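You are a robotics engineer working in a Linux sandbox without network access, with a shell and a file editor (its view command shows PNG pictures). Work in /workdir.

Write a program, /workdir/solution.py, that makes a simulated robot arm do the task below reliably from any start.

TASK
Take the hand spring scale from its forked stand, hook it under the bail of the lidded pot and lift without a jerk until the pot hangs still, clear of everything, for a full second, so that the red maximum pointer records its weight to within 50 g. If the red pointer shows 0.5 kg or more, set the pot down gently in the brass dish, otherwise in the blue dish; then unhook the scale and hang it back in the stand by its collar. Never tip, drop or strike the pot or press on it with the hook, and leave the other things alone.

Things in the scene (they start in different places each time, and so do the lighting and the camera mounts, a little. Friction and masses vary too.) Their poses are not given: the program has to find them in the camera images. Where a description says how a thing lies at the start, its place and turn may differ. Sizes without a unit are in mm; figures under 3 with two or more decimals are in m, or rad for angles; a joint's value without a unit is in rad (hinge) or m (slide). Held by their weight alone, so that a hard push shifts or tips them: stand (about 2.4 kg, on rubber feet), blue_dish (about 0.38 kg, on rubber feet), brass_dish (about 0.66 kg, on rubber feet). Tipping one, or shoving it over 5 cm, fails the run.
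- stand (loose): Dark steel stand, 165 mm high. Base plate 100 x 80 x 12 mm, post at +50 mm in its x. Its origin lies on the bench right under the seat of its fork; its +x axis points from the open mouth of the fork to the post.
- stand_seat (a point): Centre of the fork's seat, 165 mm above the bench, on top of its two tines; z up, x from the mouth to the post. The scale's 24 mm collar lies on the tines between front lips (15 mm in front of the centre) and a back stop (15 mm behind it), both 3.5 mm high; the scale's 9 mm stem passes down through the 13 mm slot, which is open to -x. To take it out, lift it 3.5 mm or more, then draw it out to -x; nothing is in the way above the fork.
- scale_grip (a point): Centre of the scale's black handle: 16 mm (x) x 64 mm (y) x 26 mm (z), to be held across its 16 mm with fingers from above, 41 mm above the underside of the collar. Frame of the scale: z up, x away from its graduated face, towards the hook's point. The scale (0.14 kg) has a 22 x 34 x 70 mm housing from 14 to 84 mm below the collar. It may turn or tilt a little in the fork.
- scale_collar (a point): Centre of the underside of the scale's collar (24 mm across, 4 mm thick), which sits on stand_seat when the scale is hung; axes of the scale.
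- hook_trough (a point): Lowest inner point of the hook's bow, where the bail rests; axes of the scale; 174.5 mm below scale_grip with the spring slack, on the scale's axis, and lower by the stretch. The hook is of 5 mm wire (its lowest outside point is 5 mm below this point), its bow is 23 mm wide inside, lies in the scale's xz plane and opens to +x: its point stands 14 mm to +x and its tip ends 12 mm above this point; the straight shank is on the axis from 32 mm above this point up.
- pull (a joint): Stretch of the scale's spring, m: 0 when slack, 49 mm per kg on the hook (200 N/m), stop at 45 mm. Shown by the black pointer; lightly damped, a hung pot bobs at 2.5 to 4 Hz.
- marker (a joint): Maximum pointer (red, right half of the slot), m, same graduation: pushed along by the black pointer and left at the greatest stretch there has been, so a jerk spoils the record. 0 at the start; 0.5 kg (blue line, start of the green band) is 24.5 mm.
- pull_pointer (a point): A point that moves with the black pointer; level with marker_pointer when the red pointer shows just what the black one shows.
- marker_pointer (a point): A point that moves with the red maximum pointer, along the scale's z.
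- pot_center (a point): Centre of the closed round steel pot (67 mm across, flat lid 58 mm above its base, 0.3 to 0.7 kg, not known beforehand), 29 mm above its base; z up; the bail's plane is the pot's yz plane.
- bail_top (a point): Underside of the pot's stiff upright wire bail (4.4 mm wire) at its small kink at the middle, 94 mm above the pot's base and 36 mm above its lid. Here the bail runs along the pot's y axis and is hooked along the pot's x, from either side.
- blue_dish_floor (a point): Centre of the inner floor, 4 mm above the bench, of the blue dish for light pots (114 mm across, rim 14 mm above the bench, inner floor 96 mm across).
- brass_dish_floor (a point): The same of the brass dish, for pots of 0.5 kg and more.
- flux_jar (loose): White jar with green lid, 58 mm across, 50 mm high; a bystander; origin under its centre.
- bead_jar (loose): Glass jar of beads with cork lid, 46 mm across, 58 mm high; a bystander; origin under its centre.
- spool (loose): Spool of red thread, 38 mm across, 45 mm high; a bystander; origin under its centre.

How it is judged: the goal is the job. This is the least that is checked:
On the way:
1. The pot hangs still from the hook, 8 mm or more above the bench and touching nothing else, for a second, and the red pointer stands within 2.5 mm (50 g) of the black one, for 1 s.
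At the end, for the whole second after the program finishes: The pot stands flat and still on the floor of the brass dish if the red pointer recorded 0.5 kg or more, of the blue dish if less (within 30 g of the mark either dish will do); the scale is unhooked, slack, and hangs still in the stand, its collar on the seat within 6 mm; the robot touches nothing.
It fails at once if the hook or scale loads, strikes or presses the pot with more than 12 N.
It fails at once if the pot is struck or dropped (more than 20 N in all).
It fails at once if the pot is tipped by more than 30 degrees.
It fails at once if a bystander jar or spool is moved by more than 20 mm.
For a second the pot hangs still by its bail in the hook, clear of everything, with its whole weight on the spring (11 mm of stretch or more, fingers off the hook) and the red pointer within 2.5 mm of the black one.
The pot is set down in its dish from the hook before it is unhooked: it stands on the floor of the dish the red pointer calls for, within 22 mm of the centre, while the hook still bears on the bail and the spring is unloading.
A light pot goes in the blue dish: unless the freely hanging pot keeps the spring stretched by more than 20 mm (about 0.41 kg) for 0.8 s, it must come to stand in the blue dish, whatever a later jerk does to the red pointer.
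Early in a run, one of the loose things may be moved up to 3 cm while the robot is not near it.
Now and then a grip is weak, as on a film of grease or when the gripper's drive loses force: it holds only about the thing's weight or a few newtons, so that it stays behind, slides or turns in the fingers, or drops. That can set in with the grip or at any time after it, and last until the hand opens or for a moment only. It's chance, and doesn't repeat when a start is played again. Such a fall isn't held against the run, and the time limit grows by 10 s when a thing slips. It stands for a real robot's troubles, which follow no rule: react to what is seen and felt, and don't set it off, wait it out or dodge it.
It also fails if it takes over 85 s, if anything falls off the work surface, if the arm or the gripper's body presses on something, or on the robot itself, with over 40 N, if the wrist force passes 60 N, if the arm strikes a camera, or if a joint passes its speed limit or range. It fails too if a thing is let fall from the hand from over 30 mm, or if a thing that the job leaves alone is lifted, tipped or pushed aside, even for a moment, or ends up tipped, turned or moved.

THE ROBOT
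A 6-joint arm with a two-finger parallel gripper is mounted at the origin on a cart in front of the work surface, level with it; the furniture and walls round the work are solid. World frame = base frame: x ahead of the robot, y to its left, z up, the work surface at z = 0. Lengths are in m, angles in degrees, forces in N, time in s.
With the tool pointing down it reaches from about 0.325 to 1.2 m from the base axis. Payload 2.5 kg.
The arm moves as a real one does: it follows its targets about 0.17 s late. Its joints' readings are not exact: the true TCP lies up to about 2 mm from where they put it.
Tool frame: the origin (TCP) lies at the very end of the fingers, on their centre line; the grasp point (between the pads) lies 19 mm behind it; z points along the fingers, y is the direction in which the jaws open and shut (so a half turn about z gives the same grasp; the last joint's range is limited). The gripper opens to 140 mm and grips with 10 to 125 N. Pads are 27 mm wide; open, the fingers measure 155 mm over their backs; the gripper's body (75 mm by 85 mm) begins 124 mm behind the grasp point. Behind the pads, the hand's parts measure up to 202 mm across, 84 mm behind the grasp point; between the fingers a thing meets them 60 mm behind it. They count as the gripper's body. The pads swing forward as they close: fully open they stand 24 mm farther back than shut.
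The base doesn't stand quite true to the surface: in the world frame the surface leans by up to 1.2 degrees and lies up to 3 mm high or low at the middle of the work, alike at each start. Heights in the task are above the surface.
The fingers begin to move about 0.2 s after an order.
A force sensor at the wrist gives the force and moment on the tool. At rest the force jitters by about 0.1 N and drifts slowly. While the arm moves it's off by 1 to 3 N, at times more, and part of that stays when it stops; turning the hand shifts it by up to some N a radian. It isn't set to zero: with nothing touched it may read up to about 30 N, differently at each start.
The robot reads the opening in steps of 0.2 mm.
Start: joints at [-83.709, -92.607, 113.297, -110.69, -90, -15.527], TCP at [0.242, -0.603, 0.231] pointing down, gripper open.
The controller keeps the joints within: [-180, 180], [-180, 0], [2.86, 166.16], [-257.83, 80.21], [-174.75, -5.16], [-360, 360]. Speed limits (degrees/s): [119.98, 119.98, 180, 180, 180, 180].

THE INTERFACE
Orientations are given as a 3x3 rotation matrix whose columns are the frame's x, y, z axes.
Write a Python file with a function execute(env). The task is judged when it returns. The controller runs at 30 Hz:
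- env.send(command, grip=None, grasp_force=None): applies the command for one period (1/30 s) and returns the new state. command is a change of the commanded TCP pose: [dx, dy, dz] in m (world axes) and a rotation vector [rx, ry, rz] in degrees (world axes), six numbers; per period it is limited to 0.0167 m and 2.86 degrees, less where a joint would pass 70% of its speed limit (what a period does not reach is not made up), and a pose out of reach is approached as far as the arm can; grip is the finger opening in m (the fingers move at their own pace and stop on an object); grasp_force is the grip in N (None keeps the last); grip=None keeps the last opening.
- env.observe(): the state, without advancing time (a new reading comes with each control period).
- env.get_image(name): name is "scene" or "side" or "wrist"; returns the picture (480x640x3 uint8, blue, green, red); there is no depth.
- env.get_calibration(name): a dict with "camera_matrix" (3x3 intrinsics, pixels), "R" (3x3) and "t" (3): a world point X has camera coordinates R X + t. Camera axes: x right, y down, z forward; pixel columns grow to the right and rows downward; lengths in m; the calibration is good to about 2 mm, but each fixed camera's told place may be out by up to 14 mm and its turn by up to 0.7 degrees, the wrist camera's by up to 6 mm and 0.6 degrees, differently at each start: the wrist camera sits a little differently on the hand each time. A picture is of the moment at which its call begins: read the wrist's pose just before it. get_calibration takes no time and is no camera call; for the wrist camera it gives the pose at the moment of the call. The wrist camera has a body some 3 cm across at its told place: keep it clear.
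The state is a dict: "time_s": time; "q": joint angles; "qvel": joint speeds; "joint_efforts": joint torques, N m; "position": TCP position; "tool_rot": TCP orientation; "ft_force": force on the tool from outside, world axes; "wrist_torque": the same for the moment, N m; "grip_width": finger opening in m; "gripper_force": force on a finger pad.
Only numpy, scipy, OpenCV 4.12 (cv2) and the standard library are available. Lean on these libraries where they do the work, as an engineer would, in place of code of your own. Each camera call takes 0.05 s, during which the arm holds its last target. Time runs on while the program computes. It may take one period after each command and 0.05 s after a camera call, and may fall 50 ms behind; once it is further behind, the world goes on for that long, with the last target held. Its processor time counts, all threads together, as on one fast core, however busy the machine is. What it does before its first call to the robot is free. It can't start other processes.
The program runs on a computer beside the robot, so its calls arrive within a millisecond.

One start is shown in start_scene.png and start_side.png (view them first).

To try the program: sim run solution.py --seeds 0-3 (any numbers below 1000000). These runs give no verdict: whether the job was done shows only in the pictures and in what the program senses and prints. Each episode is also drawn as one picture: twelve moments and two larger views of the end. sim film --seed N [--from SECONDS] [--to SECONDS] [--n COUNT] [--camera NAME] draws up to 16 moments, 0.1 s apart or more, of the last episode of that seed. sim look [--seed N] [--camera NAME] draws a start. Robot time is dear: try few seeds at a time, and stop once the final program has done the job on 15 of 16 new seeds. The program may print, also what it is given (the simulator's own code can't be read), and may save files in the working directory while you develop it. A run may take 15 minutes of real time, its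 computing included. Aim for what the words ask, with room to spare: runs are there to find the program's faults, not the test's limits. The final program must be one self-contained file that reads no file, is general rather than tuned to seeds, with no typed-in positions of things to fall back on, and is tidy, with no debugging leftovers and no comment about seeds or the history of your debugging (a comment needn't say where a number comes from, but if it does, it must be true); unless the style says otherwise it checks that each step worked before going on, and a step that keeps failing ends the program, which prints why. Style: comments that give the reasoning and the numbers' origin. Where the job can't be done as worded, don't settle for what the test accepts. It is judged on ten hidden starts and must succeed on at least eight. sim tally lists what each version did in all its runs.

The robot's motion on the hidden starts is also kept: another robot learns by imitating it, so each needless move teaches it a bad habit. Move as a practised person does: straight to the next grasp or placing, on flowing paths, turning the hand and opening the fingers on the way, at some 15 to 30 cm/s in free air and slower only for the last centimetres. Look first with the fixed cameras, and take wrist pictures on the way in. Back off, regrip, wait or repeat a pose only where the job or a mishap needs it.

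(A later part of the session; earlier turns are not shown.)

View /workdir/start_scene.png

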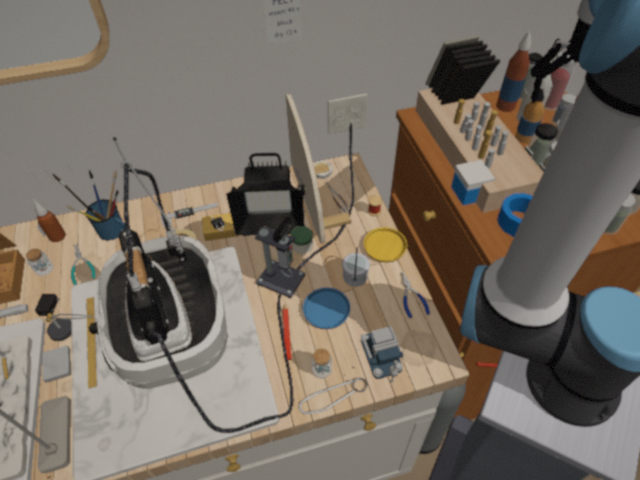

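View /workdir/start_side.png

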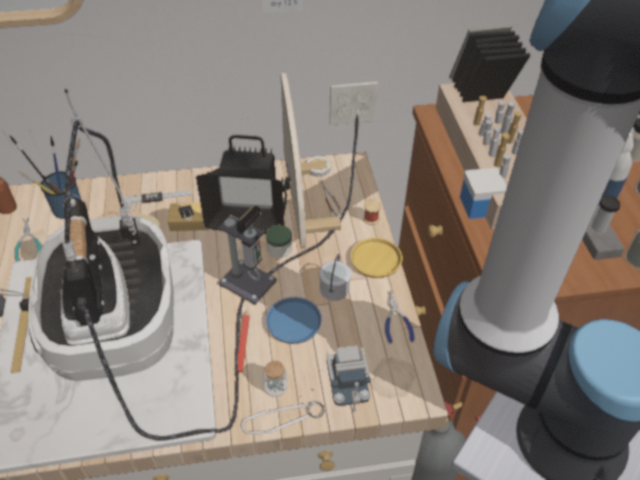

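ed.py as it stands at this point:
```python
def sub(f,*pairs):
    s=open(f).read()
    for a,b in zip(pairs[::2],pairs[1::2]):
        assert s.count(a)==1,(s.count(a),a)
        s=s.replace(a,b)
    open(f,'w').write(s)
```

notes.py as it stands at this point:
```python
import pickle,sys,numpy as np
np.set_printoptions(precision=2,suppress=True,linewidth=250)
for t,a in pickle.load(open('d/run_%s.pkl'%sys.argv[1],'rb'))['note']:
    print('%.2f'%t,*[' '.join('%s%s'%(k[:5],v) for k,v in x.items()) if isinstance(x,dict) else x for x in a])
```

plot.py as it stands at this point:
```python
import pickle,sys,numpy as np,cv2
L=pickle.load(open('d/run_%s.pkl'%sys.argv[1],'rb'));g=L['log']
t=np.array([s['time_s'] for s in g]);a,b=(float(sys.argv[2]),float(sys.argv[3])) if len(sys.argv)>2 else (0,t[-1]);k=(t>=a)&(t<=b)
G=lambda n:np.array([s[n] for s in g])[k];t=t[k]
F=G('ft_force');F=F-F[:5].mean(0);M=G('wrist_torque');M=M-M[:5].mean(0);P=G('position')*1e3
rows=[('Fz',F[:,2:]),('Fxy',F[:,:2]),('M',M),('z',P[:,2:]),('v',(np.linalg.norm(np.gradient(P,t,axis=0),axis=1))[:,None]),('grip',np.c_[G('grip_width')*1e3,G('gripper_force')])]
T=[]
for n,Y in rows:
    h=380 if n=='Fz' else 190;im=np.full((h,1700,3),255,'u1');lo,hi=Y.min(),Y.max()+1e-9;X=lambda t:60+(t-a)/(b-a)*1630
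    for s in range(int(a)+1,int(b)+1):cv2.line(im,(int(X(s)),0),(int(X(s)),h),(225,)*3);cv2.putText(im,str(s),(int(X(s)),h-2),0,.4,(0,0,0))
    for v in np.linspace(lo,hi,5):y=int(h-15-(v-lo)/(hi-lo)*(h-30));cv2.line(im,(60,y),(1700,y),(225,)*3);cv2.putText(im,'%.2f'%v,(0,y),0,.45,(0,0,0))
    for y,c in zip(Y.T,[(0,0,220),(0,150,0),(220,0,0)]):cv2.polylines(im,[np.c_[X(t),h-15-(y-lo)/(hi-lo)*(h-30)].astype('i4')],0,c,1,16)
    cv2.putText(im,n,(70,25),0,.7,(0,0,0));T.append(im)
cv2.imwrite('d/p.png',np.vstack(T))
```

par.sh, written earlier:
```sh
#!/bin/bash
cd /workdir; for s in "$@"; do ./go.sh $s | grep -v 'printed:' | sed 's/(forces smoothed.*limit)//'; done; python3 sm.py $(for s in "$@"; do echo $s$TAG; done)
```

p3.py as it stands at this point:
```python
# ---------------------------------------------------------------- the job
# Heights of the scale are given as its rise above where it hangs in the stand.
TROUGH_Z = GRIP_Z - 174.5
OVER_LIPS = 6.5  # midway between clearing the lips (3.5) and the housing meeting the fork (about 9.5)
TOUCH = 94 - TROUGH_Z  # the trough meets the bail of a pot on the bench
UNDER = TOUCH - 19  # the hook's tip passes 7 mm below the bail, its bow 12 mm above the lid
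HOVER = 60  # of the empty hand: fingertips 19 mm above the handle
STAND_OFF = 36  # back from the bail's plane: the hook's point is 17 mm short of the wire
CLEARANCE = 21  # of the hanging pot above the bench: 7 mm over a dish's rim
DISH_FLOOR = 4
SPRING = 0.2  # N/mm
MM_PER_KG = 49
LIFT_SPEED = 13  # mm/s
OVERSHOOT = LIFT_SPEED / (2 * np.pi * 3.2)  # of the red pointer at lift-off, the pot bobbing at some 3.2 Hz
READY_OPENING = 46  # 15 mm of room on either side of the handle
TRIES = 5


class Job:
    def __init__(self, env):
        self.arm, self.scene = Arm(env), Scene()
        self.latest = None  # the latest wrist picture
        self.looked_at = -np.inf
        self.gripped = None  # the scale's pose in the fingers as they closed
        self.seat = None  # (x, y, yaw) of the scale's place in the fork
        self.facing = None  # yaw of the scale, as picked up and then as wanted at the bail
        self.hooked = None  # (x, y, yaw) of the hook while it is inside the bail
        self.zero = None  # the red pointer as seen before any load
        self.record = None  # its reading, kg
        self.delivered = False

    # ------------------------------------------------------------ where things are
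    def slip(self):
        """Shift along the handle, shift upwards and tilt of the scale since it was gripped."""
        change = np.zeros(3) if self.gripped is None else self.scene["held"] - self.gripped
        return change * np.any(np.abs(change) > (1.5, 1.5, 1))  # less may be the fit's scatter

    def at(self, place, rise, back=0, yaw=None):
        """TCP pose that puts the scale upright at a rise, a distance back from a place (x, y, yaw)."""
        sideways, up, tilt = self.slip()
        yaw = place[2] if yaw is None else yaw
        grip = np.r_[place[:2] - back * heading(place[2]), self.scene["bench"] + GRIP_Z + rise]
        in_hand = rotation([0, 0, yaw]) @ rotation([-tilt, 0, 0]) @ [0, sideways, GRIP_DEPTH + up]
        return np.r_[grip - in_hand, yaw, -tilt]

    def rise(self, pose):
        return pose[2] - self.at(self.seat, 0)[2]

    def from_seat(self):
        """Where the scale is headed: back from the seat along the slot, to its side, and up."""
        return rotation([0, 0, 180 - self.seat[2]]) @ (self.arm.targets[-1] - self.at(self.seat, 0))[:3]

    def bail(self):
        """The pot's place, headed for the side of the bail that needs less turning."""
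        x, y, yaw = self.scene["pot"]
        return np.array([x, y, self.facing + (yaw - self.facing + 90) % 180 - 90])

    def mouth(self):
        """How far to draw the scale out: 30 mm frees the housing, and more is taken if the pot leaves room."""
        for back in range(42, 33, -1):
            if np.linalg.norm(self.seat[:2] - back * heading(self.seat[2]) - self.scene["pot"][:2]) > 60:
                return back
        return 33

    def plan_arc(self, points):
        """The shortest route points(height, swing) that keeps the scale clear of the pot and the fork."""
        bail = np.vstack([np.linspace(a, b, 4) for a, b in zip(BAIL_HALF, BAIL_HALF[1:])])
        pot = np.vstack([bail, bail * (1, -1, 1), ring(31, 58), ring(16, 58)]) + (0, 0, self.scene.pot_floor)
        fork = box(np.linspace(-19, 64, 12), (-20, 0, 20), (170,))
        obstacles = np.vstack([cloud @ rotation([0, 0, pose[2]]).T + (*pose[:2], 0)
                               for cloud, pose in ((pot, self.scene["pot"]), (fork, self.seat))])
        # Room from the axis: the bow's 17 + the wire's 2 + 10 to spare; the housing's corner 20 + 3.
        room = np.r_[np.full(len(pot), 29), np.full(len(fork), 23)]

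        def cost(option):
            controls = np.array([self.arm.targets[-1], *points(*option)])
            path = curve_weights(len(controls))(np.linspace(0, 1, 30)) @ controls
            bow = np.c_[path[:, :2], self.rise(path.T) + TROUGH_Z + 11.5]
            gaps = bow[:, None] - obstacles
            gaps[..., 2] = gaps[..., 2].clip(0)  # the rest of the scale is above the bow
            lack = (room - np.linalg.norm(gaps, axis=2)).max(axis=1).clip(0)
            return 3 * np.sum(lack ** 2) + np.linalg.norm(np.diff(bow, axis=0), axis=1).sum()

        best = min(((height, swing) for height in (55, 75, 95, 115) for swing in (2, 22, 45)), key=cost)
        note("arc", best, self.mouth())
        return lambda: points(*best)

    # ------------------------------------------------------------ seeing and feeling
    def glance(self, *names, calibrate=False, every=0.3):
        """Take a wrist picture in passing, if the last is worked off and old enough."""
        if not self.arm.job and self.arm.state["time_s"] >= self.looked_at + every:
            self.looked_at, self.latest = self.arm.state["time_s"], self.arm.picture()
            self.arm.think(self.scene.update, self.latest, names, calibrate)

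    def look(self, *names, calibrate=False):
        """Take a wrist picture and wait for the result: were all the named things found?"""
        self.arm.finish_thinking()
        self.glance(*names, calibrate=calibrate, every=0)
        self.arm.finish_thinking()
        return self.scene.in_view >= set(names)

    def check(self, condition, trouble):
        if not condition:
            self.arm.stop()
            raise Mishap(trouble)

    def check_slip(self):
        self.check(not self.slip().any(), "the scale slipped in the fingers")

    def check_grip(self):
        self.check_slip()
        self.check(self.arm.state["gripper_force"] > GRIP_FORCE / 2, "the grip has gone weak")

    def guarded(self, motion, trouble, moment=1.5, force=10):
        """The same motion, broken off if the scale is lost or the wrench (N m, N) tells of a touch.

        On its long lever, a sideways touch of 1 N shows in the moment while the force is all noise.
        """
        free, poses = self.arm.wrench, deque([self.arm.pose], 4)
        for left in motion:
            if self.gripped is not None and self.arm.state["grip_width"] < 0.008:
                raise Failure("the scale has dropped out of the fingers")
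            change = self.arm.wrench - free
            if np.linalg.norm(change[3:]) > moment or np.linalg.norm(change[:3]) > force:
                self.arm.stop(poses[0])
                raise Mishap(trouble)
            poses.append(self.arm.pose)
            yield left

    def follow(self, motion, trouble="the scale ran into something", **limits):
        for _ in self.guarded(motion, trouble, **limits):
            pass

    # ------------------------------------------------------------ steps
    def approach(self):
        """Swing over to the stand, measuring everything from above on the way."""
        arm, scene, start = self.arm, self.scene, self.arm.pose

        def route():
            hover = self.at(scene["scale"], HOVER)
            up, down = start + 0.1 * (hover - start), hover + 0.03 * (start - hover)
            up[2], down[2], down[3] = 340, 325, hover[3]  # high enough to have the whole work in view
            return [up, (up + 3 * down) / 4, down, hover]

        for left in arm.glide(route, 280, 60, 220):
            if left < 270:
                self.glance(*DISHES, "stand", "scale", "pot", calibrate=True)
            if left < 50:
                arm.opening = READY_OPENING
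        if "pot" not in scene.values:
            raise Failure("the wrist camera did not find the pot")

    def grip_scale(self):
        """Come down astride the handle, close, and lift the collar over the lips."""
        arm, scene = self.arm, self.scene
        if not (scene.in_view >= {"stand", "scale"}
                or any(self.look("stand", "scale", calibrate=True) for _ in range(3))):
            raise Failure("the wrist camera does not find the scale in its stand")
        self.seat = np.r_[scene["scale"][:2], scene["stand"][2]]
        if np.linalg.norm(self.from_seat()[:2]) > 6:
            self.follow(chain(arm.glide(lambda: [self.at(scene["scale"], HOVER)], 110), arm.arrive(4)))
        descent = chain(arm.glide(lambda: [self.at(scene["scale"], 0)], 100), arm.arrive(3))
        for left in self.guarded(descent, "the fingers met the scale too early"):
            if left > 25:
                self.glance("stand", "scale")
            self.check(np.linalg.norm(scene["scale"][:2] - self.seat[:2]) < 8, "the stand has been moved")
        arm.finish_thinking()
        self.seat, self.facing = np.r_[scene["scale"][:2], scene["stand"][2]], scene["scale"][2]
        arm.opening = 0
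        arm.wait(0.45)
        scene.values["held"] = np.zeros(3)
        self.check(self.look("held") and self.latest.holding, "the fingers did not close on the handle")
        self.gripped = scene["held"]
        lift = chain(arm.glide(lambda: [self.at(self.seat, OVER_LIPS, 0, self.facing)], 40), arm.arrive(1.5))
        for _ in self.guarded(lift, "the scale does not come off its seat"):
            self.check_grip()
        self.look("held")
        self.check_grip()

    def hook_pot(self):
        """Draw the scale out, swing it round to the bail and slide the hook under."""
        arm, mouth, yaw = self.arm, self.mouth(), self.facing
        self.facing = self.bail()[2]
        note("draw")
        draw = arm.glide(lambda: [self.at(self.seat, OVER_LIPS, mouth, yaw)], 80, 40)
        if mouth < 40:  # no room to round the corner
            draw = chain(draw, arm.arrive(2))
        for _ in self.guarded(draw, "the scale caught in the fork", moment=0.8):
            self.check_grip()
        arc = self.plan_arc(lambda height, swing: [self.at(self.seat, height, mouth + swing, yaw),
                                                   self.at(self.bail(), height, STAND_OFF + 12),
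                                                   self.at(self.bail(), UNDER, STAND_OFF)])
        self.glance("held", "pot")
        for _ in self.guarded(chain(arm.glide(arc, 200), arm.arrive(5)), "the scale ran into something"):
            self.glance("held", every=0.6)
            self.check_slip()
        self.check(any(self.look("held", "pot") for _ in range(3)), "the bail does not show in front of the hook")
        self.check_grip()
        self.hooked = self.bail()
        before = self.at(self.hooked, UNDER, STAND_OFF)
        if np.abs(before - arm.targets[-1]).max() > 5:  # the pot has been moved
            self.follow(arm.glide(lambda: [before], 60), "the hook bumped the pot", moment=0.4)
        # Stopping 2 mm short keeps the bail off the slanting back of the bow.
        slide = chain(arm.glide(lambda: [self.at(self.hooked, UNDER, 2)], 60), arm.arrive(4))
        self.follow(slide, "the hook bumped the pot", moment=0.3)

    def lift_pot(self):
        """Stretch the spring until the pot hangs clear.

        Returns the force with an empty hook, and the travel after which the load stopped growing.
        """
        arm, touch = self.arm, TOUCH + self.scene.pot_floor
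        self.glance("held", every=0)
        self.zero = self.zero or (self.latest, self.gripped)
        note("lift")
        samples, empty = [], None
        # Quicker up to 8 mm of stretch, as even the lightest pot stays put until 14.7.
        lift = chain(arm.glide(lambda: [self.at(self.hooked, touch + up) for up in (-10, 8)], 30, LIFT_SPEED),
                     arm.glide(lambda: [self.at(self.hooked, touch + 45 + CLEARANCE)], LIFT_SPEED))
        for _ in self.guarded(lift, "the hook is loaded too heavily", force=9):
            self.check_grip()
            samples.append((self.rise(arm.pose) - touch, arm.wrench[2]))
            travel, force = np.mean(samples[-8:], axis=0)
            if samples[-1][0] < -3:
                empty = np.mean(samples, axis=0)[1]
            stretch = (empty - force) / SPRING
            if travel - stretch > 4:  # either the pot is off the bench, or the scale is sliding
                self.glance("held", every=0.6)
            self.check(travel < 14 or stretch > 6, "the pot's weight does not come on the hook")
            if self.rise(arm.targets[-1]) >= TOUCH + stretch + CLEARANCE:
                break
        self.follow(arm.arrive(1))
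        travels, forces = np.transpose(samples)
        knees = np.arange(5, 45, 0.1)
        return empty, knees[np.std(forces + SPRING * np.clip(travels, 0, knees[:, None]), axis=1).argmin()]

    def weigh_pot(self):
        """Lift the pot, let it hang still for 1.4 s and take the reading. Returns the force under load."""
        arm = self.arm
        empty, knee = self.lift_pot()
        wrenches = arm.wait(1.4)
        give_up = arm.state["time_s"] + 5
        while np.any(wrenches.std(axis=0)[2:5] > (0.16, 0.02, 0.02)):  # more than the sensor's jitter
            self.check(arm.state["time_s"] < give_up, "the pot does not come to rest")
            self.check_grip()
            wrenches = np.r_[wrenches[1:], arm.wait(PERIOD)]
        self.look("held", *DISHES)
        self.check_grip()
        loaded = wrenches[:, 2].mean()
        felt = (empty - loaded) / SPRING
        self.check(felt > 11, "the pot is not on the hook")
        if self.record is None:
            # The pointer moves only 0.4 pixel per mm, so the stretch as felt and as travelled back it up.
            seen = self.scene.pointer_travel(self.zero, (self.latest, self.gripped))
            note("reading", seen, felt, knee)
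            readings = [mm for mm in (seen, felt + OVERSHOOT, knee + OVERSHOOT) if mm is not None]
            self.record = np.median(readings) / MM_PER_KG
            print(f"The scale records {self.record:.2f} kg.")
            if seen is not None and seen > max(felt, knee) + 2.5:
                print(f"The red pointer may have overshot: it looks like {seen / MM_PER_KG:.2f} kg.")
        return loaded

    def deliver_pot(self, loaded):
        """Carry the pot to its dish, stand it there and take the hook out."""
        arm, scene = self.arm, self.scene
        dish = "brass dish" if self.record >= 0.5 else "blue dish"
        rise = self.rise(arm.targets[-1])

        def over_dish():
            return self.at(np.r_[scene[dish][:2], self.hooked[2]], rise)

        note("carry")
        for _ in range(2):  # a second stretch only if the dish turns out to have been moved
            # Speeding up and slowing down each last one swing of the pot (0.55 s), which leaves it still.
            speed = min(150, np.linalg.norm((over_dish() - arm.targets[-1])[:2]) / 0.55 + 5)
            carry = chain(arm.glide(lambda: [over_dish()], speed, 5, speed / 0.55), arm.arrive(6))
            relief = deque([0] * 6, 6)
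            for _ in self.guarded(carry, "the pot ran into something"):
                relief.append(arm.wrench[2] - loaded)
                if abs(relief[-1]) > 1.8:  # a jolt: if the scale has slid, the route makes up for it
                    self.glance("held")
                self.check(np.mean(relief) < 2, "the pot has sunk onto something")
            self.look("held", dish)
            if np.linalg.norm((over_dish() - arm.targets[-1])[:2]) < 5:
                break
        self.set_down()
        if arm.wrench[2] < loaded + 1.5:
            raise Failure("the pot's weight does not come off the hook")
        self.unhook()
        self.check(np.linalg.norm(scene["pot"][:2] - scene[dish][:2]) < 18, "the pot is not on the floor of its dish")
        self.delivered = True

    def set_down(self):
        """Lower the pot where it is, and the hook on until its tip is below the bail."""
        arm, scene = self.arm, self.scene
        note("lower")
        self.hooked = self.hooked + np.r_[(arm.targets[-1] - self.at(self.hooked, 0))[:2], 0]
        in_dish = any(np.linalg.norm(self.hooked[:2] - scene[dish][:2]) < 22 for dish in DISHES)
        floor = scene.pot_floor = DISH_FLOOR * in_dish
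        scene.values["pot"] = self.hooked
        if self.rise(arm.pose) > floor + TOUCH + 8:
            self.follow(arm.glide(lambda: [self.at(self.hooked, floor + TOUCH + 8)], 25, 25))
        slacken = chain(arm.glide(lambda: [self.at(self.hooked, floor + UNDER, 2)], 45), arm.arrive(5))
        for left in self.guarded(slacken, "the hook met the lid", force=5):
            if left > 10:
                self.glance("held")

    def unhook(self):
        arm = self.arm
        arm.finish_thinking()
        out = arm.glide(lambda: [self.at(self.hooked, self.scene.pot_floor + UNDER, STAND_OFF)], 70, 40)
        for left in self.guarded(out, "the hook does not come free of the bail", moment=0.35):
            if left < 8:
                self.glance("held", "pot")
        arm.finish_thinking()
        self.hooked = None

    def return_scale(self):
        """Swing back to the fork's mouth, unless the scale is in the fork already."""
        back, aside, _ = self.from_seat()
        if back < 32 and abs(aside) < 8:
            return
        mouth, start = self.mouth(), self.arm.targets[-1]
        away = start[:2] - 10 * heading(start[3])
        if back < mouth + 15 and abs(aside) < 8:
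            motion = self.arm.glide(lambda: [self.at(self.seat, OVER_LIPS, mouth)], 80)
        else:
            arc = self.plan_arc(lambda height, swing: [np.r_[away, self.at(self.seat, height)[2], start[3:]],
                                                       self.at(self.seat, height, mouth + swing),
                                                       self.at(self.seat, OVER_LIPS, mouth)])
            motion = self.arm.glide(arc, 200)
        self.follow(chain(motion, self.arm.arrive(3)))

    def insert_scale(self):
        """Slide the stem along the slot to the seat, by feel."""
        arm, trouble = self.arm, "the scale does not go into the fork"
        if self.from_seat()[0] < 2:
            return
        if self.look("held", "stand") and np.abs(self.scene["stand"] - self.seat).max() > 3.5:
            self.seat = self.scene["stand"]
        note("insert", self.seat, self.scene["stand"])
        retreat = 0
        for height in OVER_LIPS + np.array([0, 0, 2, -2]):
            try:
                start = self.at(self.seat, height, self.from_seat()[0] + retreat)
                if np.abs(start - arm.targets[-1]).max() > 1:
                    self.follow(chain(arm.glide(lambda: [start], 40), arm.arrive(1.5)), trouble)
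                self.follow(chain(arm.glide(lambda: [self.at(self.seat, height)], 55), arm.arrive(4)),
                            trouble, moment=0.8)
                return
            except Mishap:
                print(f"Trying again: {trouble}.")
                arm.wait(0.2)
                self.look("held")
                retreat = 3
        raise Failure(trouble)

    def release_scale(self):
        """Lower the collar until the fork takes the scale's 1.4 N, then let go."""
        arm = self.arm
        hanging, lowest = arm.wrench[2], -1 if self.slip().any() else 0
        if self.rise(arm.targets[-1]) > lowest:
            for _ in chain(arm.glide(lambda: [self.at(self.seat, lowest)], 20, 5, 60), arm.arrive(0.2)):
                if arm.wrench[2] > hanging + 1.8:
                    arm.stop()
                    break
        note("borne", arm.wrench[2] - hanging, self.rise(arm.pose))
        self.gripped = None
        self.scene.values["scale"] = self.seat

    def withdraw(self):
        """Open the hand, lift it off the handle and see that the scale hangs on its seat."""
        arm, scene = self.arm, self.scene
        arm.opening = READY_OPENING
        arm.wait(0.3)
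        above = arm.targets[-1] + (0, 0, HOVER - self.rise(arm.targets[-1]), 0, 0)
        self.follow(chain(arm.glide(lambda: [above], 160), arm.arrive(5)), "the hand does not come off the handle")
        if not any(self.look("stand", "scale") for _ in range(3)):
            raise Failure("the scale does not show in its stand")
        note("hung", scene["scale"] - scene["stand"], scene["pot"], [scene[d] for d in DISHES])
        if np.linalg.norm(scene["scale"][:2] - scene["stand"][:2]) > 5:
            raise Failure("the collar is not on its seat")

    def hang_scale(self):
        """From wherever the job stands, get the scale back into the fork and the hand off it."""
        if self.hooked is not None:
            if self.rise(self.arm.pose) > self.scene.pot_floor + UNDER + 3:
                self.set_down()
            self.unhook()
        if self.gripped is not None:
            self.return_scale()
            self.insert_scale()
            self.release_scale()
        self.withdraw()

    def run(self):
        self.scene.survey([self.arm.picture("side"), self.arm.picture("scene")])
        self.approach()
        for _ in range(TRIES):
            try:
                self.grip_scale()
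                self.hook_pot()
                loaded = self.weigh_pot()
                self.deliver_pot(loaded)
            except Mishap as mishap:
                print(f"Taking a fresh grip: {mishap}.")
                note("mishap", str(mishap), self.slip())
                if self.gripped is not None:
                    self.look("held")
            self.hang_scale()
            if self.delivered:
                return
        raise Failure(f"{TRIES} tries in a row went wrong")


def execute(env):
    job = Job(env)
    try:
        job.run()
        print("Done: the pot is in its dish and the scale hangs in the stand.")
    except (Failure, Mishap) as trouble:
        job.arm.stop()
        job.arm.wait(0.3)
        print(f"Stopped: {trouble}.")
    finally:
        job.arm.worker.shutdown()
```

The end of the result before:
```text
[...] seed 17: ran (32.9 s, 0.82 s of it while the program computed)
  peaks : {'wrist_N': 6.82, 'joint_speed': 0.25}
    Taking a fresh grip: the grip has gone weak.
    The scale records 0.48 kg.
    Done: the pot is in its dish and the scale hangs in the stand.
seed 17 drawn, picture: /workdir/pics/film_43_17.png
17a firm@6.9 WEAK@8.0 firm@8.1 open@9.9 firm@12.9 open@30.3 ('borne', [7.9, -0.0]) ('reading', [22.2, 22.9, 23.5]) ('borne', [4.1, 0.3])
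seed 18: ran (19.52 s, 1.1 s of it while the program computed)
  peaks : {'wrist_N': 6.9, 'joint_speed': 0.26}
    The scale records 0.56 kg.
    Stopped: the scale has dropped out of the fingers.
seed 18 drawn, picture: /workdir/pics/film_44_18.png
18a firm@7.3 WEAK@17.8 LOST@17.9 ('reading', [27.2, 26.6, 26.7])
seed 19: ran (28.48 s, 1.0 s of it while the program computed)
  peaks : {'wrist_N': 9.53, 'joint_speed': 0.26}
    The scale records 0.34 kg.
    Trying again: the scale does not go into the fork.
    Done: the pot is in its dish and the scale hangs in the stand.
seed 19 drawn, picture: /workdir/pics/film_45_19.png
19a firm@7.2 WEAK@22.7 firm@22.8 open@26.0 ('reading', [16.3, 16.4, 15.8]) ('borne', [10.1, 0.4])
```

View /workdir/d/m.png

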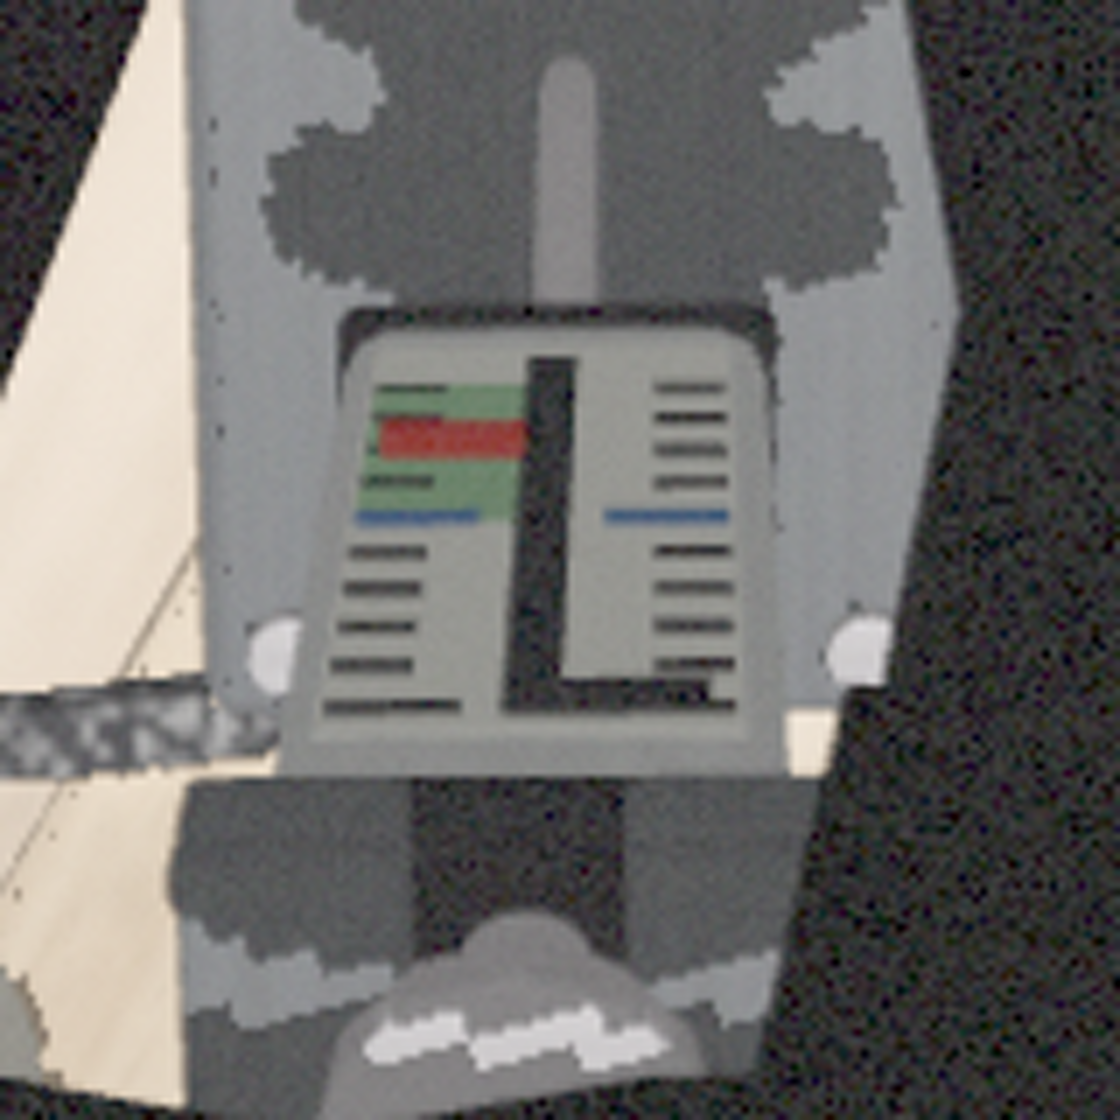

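```bash
cd /workdir; python3 - <<'E'
from ed import sub
s=open('p3.py').read()
a=s.index('        # Quicker up to 8');b=s.index('        travels, forces =')
s=s[:a]+'''        # Quicker up to 8 mm of stretch, as even the lightest pot stays put until 14.7.
        load = chain(arm.glide(lambda: [self.at(self.hooked, touch + up) for up in (-10, 8)], 35, LIFT_SPEED),
                     arm.glide(lambda: [self.at(self.hooked, touch + 50)], LIFT_SPEED))
        for _ in self.guarded(load, "the hook is loaded too heavily", force=9):
            self.check_grip()
            samples.append((self.rise(arm.pose) - touch, arm.wrench[2]))
            if samples[-1][0] < -3:
                empty = np.mean(samples, axis=0)[1]
            travel, force = np.mean(samples[-6:], axis=0)
            stretch = (empty - force) / SPRING
            if travel > 12 and travel - stretch > 4:  # the hand rises on, but the load no longer does
                break
        self.check(stretch > 11, "the pot's weight does not come on the hook")
        hoist = chain(arm.glide(lambda: [self.at(self.hooked, TOUCH + stretch + CLEARANCE)], 20, 4, 40), arm.arrive(1))
        for _ in self.guarded(hoist, "the pot ran into something"):
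            self.glance("held", every=1)  # a scale sliding in the fingers feels just like a rising pot
            self.check_grip()
            samples.append((self.rise(arm.pose) - touch, arm.wrench[2]))
'''+s[b:]
a=s.index('        for _ in self.guarded(chain(arm.glide(arc, 200), arm.arrive(5))');b=s.index('        # Stopping 2 mm')
s=s[:a]+'''        self.swing_to_bail(arc)
        if np.abs(self.at(self.bail(), UNDER, STAND_OFF) - arm.targets[-1]).max() > 8:  # the pot has been moved
            here = arm.targets[-1]
            self.swing_to_bail(lambda height, _: np.r_[here[:2], self.at(self.seat, height)[2], here[3:]])
        self.hooked = self.bail()
'''+s[b:]
open('p3.py','w').write(s)
sub('p3.py','''        arc = self.plan_arc(lambda height, swing: [self.at(self.seat, height, mouth + swing, yaw),
                                                   self.at(self.bail(), height, STAND_OFF + 12),
                                                   self.at(self.bail(), UNDER, STAND_OFF)])
''','','self.swing_to_bail(arc)','self.swing_to_bail(lambda height, swing: self.at(self.seat, height, mouth + swing, yaw))',
'''    def lift_pot(''','''    def swing_to_bail(self, first):
        """Arc by way of first(height, swing) to just before the bail, and look at it from there."""
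        arc = self.plan_arc(lambda height, swing: [first(height, swing),
                                                   self.at(self.bail(), height, STAND_OFF + 12),
                                                   self.at(self.bail(), UNDER, STAND_OFF)])
        for _ in self.guarded(chain(self.arm.glide(arc, 200), self.arm.arrive(5)), "the scale ran into something"):
            self.glance("held", every=0.6)
            self.check_slip()
        self.check(any(self.look("held", "pot") for _ in range(3)), "the bail does not show in front of the hook")
        self.check_grip()

    def lift_pot(''',
'LIFT_SPEED = 13  # mm/s','LIFT_SPEED = 9  # mm/s at lift-off',
'LIFT_SPEED / (2 * np.pi * 3.2)  # of the red pointer at lift-off, the pot bobbing at some 3.2 Hz','LIFT_SPEED / (2 * np.pi * 2.5)  # of the red pointer, as the pot then bobs at 2.5 Hz or more',
'force=5)','force=7)','moment=1.5, force=10','moment=1.5, force=12',
'''        if "pot" not in scene.values:
            raise Failure("the wrist camera did not find the pot")
''','''        arm.finish_thinking()
        if "pot" not in scene.values:  # too blurred in passing: take a still picture from over the dishes
            middle = np.r_[np.mean([scene[dish][:2] for dish in DISHES], axis=0), scene["scale"][2]]
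            self.follow(chain(arm.glide(lambda: [self.at(middle, HOVER + 30)], 200), arm.arrive(3)))
            if not any(self.look("pot", *DISHES, calibrate=True) for _ in range(3)):
                raise Failure("the wrist camera does not find the pot")
''','trouble="the scale ran into something", **','trouble="the hand or the scale ran into something", **',
'''            if left < 270:
''','''            if 15 < left < 270:
''')
E
cat > dev/guard.py <<'E'
_g=Job.guarded
def _gg(self,motion,trouble,moment=1.5,force=12):
    w=self.arm.wrench
    for l in _g(self,motion,trouble,moment,force):
        c=self.arm.wrench-w;k=(trouble,moment,force);G=_L.setdefault('g',{});G[k]=np.maximum(G.get(k,0),[np.linalg.norm(c[3:]),np.linalg.norm(c[:3])]);yield l
Job.guarded=_gg
E
EXTRA=dev/guard.py ./par.sh 15 20 21 22 23; python3 - <<'E'
import pickle,numpy as np
R=[pickle.load(open('/workdir/d/run_%d.pkl'%s,'rb')) for s in (15,20,21,22,23)]
for k in R[0]['g']:print(k,np.max([r['g'].get(k,[0,0]) for r in R],0).round(2))
E
for s in 15 20 21 22 23; do python3 notes.py $s | grep -E 'hung|moved|arc|insert'; done; python3 plot.py 21
```

View /workdir/d/p.png

```text
seed 15: ran (29.86 s, 1.04 s of it while the program computed)
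  peaks : {'wrist_N': 8.01, 'joint_speed': 0.38}
    The scale records 0.68 kg.
    Done: the pot is in its dish and the scale hangs in the stand.
seed 15 drawn, picture: /workdir/pics/film_46_15.png
seed 20: ran (29.71 s, 1.27 s of it while the program computed)
  peaks : {'wrist_N': 6.87, 'joint_speed': 0.47}
    The scale records 0.55 kg.
    Done: the pot is in its dish and the scale hangs in the stand.
seed 20 drawn, picture: /workdir/pics/film_47_20.png
seed 21: ran (26.75 s, 0.95 s of it while the program computed)
  peaks : {'wrist_N': 4.67, 'joint_speed': 0.26}
    The scale records 0.32 kg.
    Done: the pot is in its dish and the scale hangs in the stand.
seed 21 drawn, picture: /workdir/pics/film_48_21.png
seed 22: ran (27.23 s, 1.0 s of it while the program computed)
  peaks : {'wrist_N': 5.18, 'joint_speed': 0.26}
    The scale records 0.38 kg.
    Done: the pot is in its dish and the scale hangs in the stand.
seed 22 drawn, picture: /workdir/pics/film_49_22.png
seed 23: ran (33.34 s, 1.12 s of it while the program computed)
  peaks : {'wrist_N': 7.01, 'joint_speed': 0.26}
    Taking a fresh grip: the grip has gone weak.
    The scale records 0.57 kg.
    Done: the pot is in its dish and the scale hangs in the stand.
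seed 23 drawn, picture: /workdir/pics/film_50_23.png
15 firm@7.3 open@27.3 ('reading', [33.3, 33.3, 32.4]) ('borne', [4.0, 0.3])
20 firm@7.5 open@27.1 ('reading', [26.7, 26.3, 26.3]) ('borne', [3.8, 0.3])
21 firm@7.1 open@24.2 ('reading', [16.4, 14.9, 15.2]) ('borne', [3.8, 0.3])
22 firm@7.1 open@24.7 ('reading', [18.8, 17.6, 18.2]) ('borne', [4.0, 0.3])
23 firm@7.3 WEAK@7.4 open@8.1 firm@11.1 open@30.8 ('borne', [0.3, 0.1]) ('reading', [27.6, 27.4, 27.2]) ('borne', [4.6, 0.3])
('the fingers met the scale too early', 1.5, 12) [0.05 2.39]
('the scale does not come off its seat', 1.5, 12) [0.33 5.28]
('the scale caught in the fork', 0.8, 12) [0.09 1.17]
('the scale ran into something', 1.5, 12) [0.39 3.77]
('the hook bumped the pot', 0.3, 12) [0.12 1.37]
('the hook is loaded too heavily', 1.5, 9) [0.21 6.95]
('the pot ran into something', 1.5, 12) [0.23 2.13]
('the hand or the scale ran into something', 1.5, 12) [0.37 3.81]
('the hook met the lid', 1.5, 7) [0.23 3.88]
('the hook does not come free of the bail', 0.35, 12) [0.11 1.56]
('the scale does not go into the fork', 0.8, 12) [0.09 1.22]
('the hand does not come off the handle', 1.5, 12) [0.03 2.13]
3.63 moved blue dish [19.12 -3.59  0.  ]
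3.63 moved brass dish [15.  1. -0.]
3.72 moved stand [23.38 -0.54 -0.73]
8.54 arc (55, 22) 42
23.69 arc (75, 45) 42
25.31 insert [694.28  95.93 -30.88] [694.45  95.47 -30.87]
28.56 hung [-0.2   0.11 -0.15] [526.6  131.29 -70.23] [array([566.23, -32.33,  -0.  ]), array([526.88, 131.66,   0.  ])]
3.83 moved blue dish [-6.69 12.38  0.  ]
3.83 moved brass dish [-5.39  7.91 -0.  ]
4.22 moved stand [-5.06 11.74  0.75]
4.44 moved blue dish [-18.82  -9.23   0.  ]
4.44 moved scale [-1.02 -2.29  5.72]
8.72 arc (75, 45) 42
22.91 arc (95, 45) 42
25.16 insert [670.1   44.61  20.78] [669.77  44.16  20.84]
28.41 hung [-0.17  0.19  0.27] [ 519.92 -161.92   94.51] [array([518.12, 106.21,   0.  ]), array([ 519.85, -161.62,    0.  ])]
3.61 moved blue dish [11.04 -2.55 -0.  ]
3.69 moved stand [ 7.78 -2.52 -1.1 ]
3.91 moved brass dish [ 8.62 -3.93  0.  ]
4.53 moved brass dish [21.21 -0.57 -0.  ]
8.38 arc (55, 2) 42
20.15 arc (55, 2) 42
22.20 insert [676.41  69.01 -11.06] [676.05  68.65 -11.04]
25.45 hung [-0.08  0.4   0.01] [ 530.68 -144.97  -15.68] [array([ 530.83, -144.29,   -0.  ]), array([554.14, 124.49,  -0.  ])]
3.58 moved blue dish [ 17.16 -10.62   0.  ]
3.67 moved brass dish [ 17.6  -13.68  -0.  ]
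3.67 moved stand [16.56 -9.37 -3.07]
4.94 moved pot [-10.65  11.99   0.1 ]
8.30 arc (55, 45) 42
20.83 arc (55, 2) 42
22.72 insert [664.79  55.58 -13.38] [664.53  55.33 -13.24]
25.93 hung [-0.05  0.2  -0.11] [ 528.42 -147.97  -50.31] [array([ 527.97, -148.1 ,    0.  ]), array([518.82,  91.86,  -0.  ])]
3.77 moved blue dish [ 9.93 -2.41 -0.  ]
3.77 moved brass dish [ 5.3  -6.65  0.  ]
3.85 moved stand [ 9.79 -4.99  1.34]
4.70 moved brass dish [-13.64  -9.95  -0.  ]
9.41 hung [0.14 0.22 0.01] [603.21   0.26   0.57] [array([520.51, 105.76,  -0.  ]), array([ 494.93, -153.37,   -0.  ])]
12.34 arc (55, 45) 42
26.41 arc (75, 22) 42
28.76 insert [692.63  64.09  -8.78] [692.22  64.04  -8.72]
32.04 hung [ 0.06  0.22 -0.01] [ 494.9  -152.82    0.24] [array([521.15, 106.22,  -0.  ]), array([ 495.49, -151.77,   -0.  ])]
```

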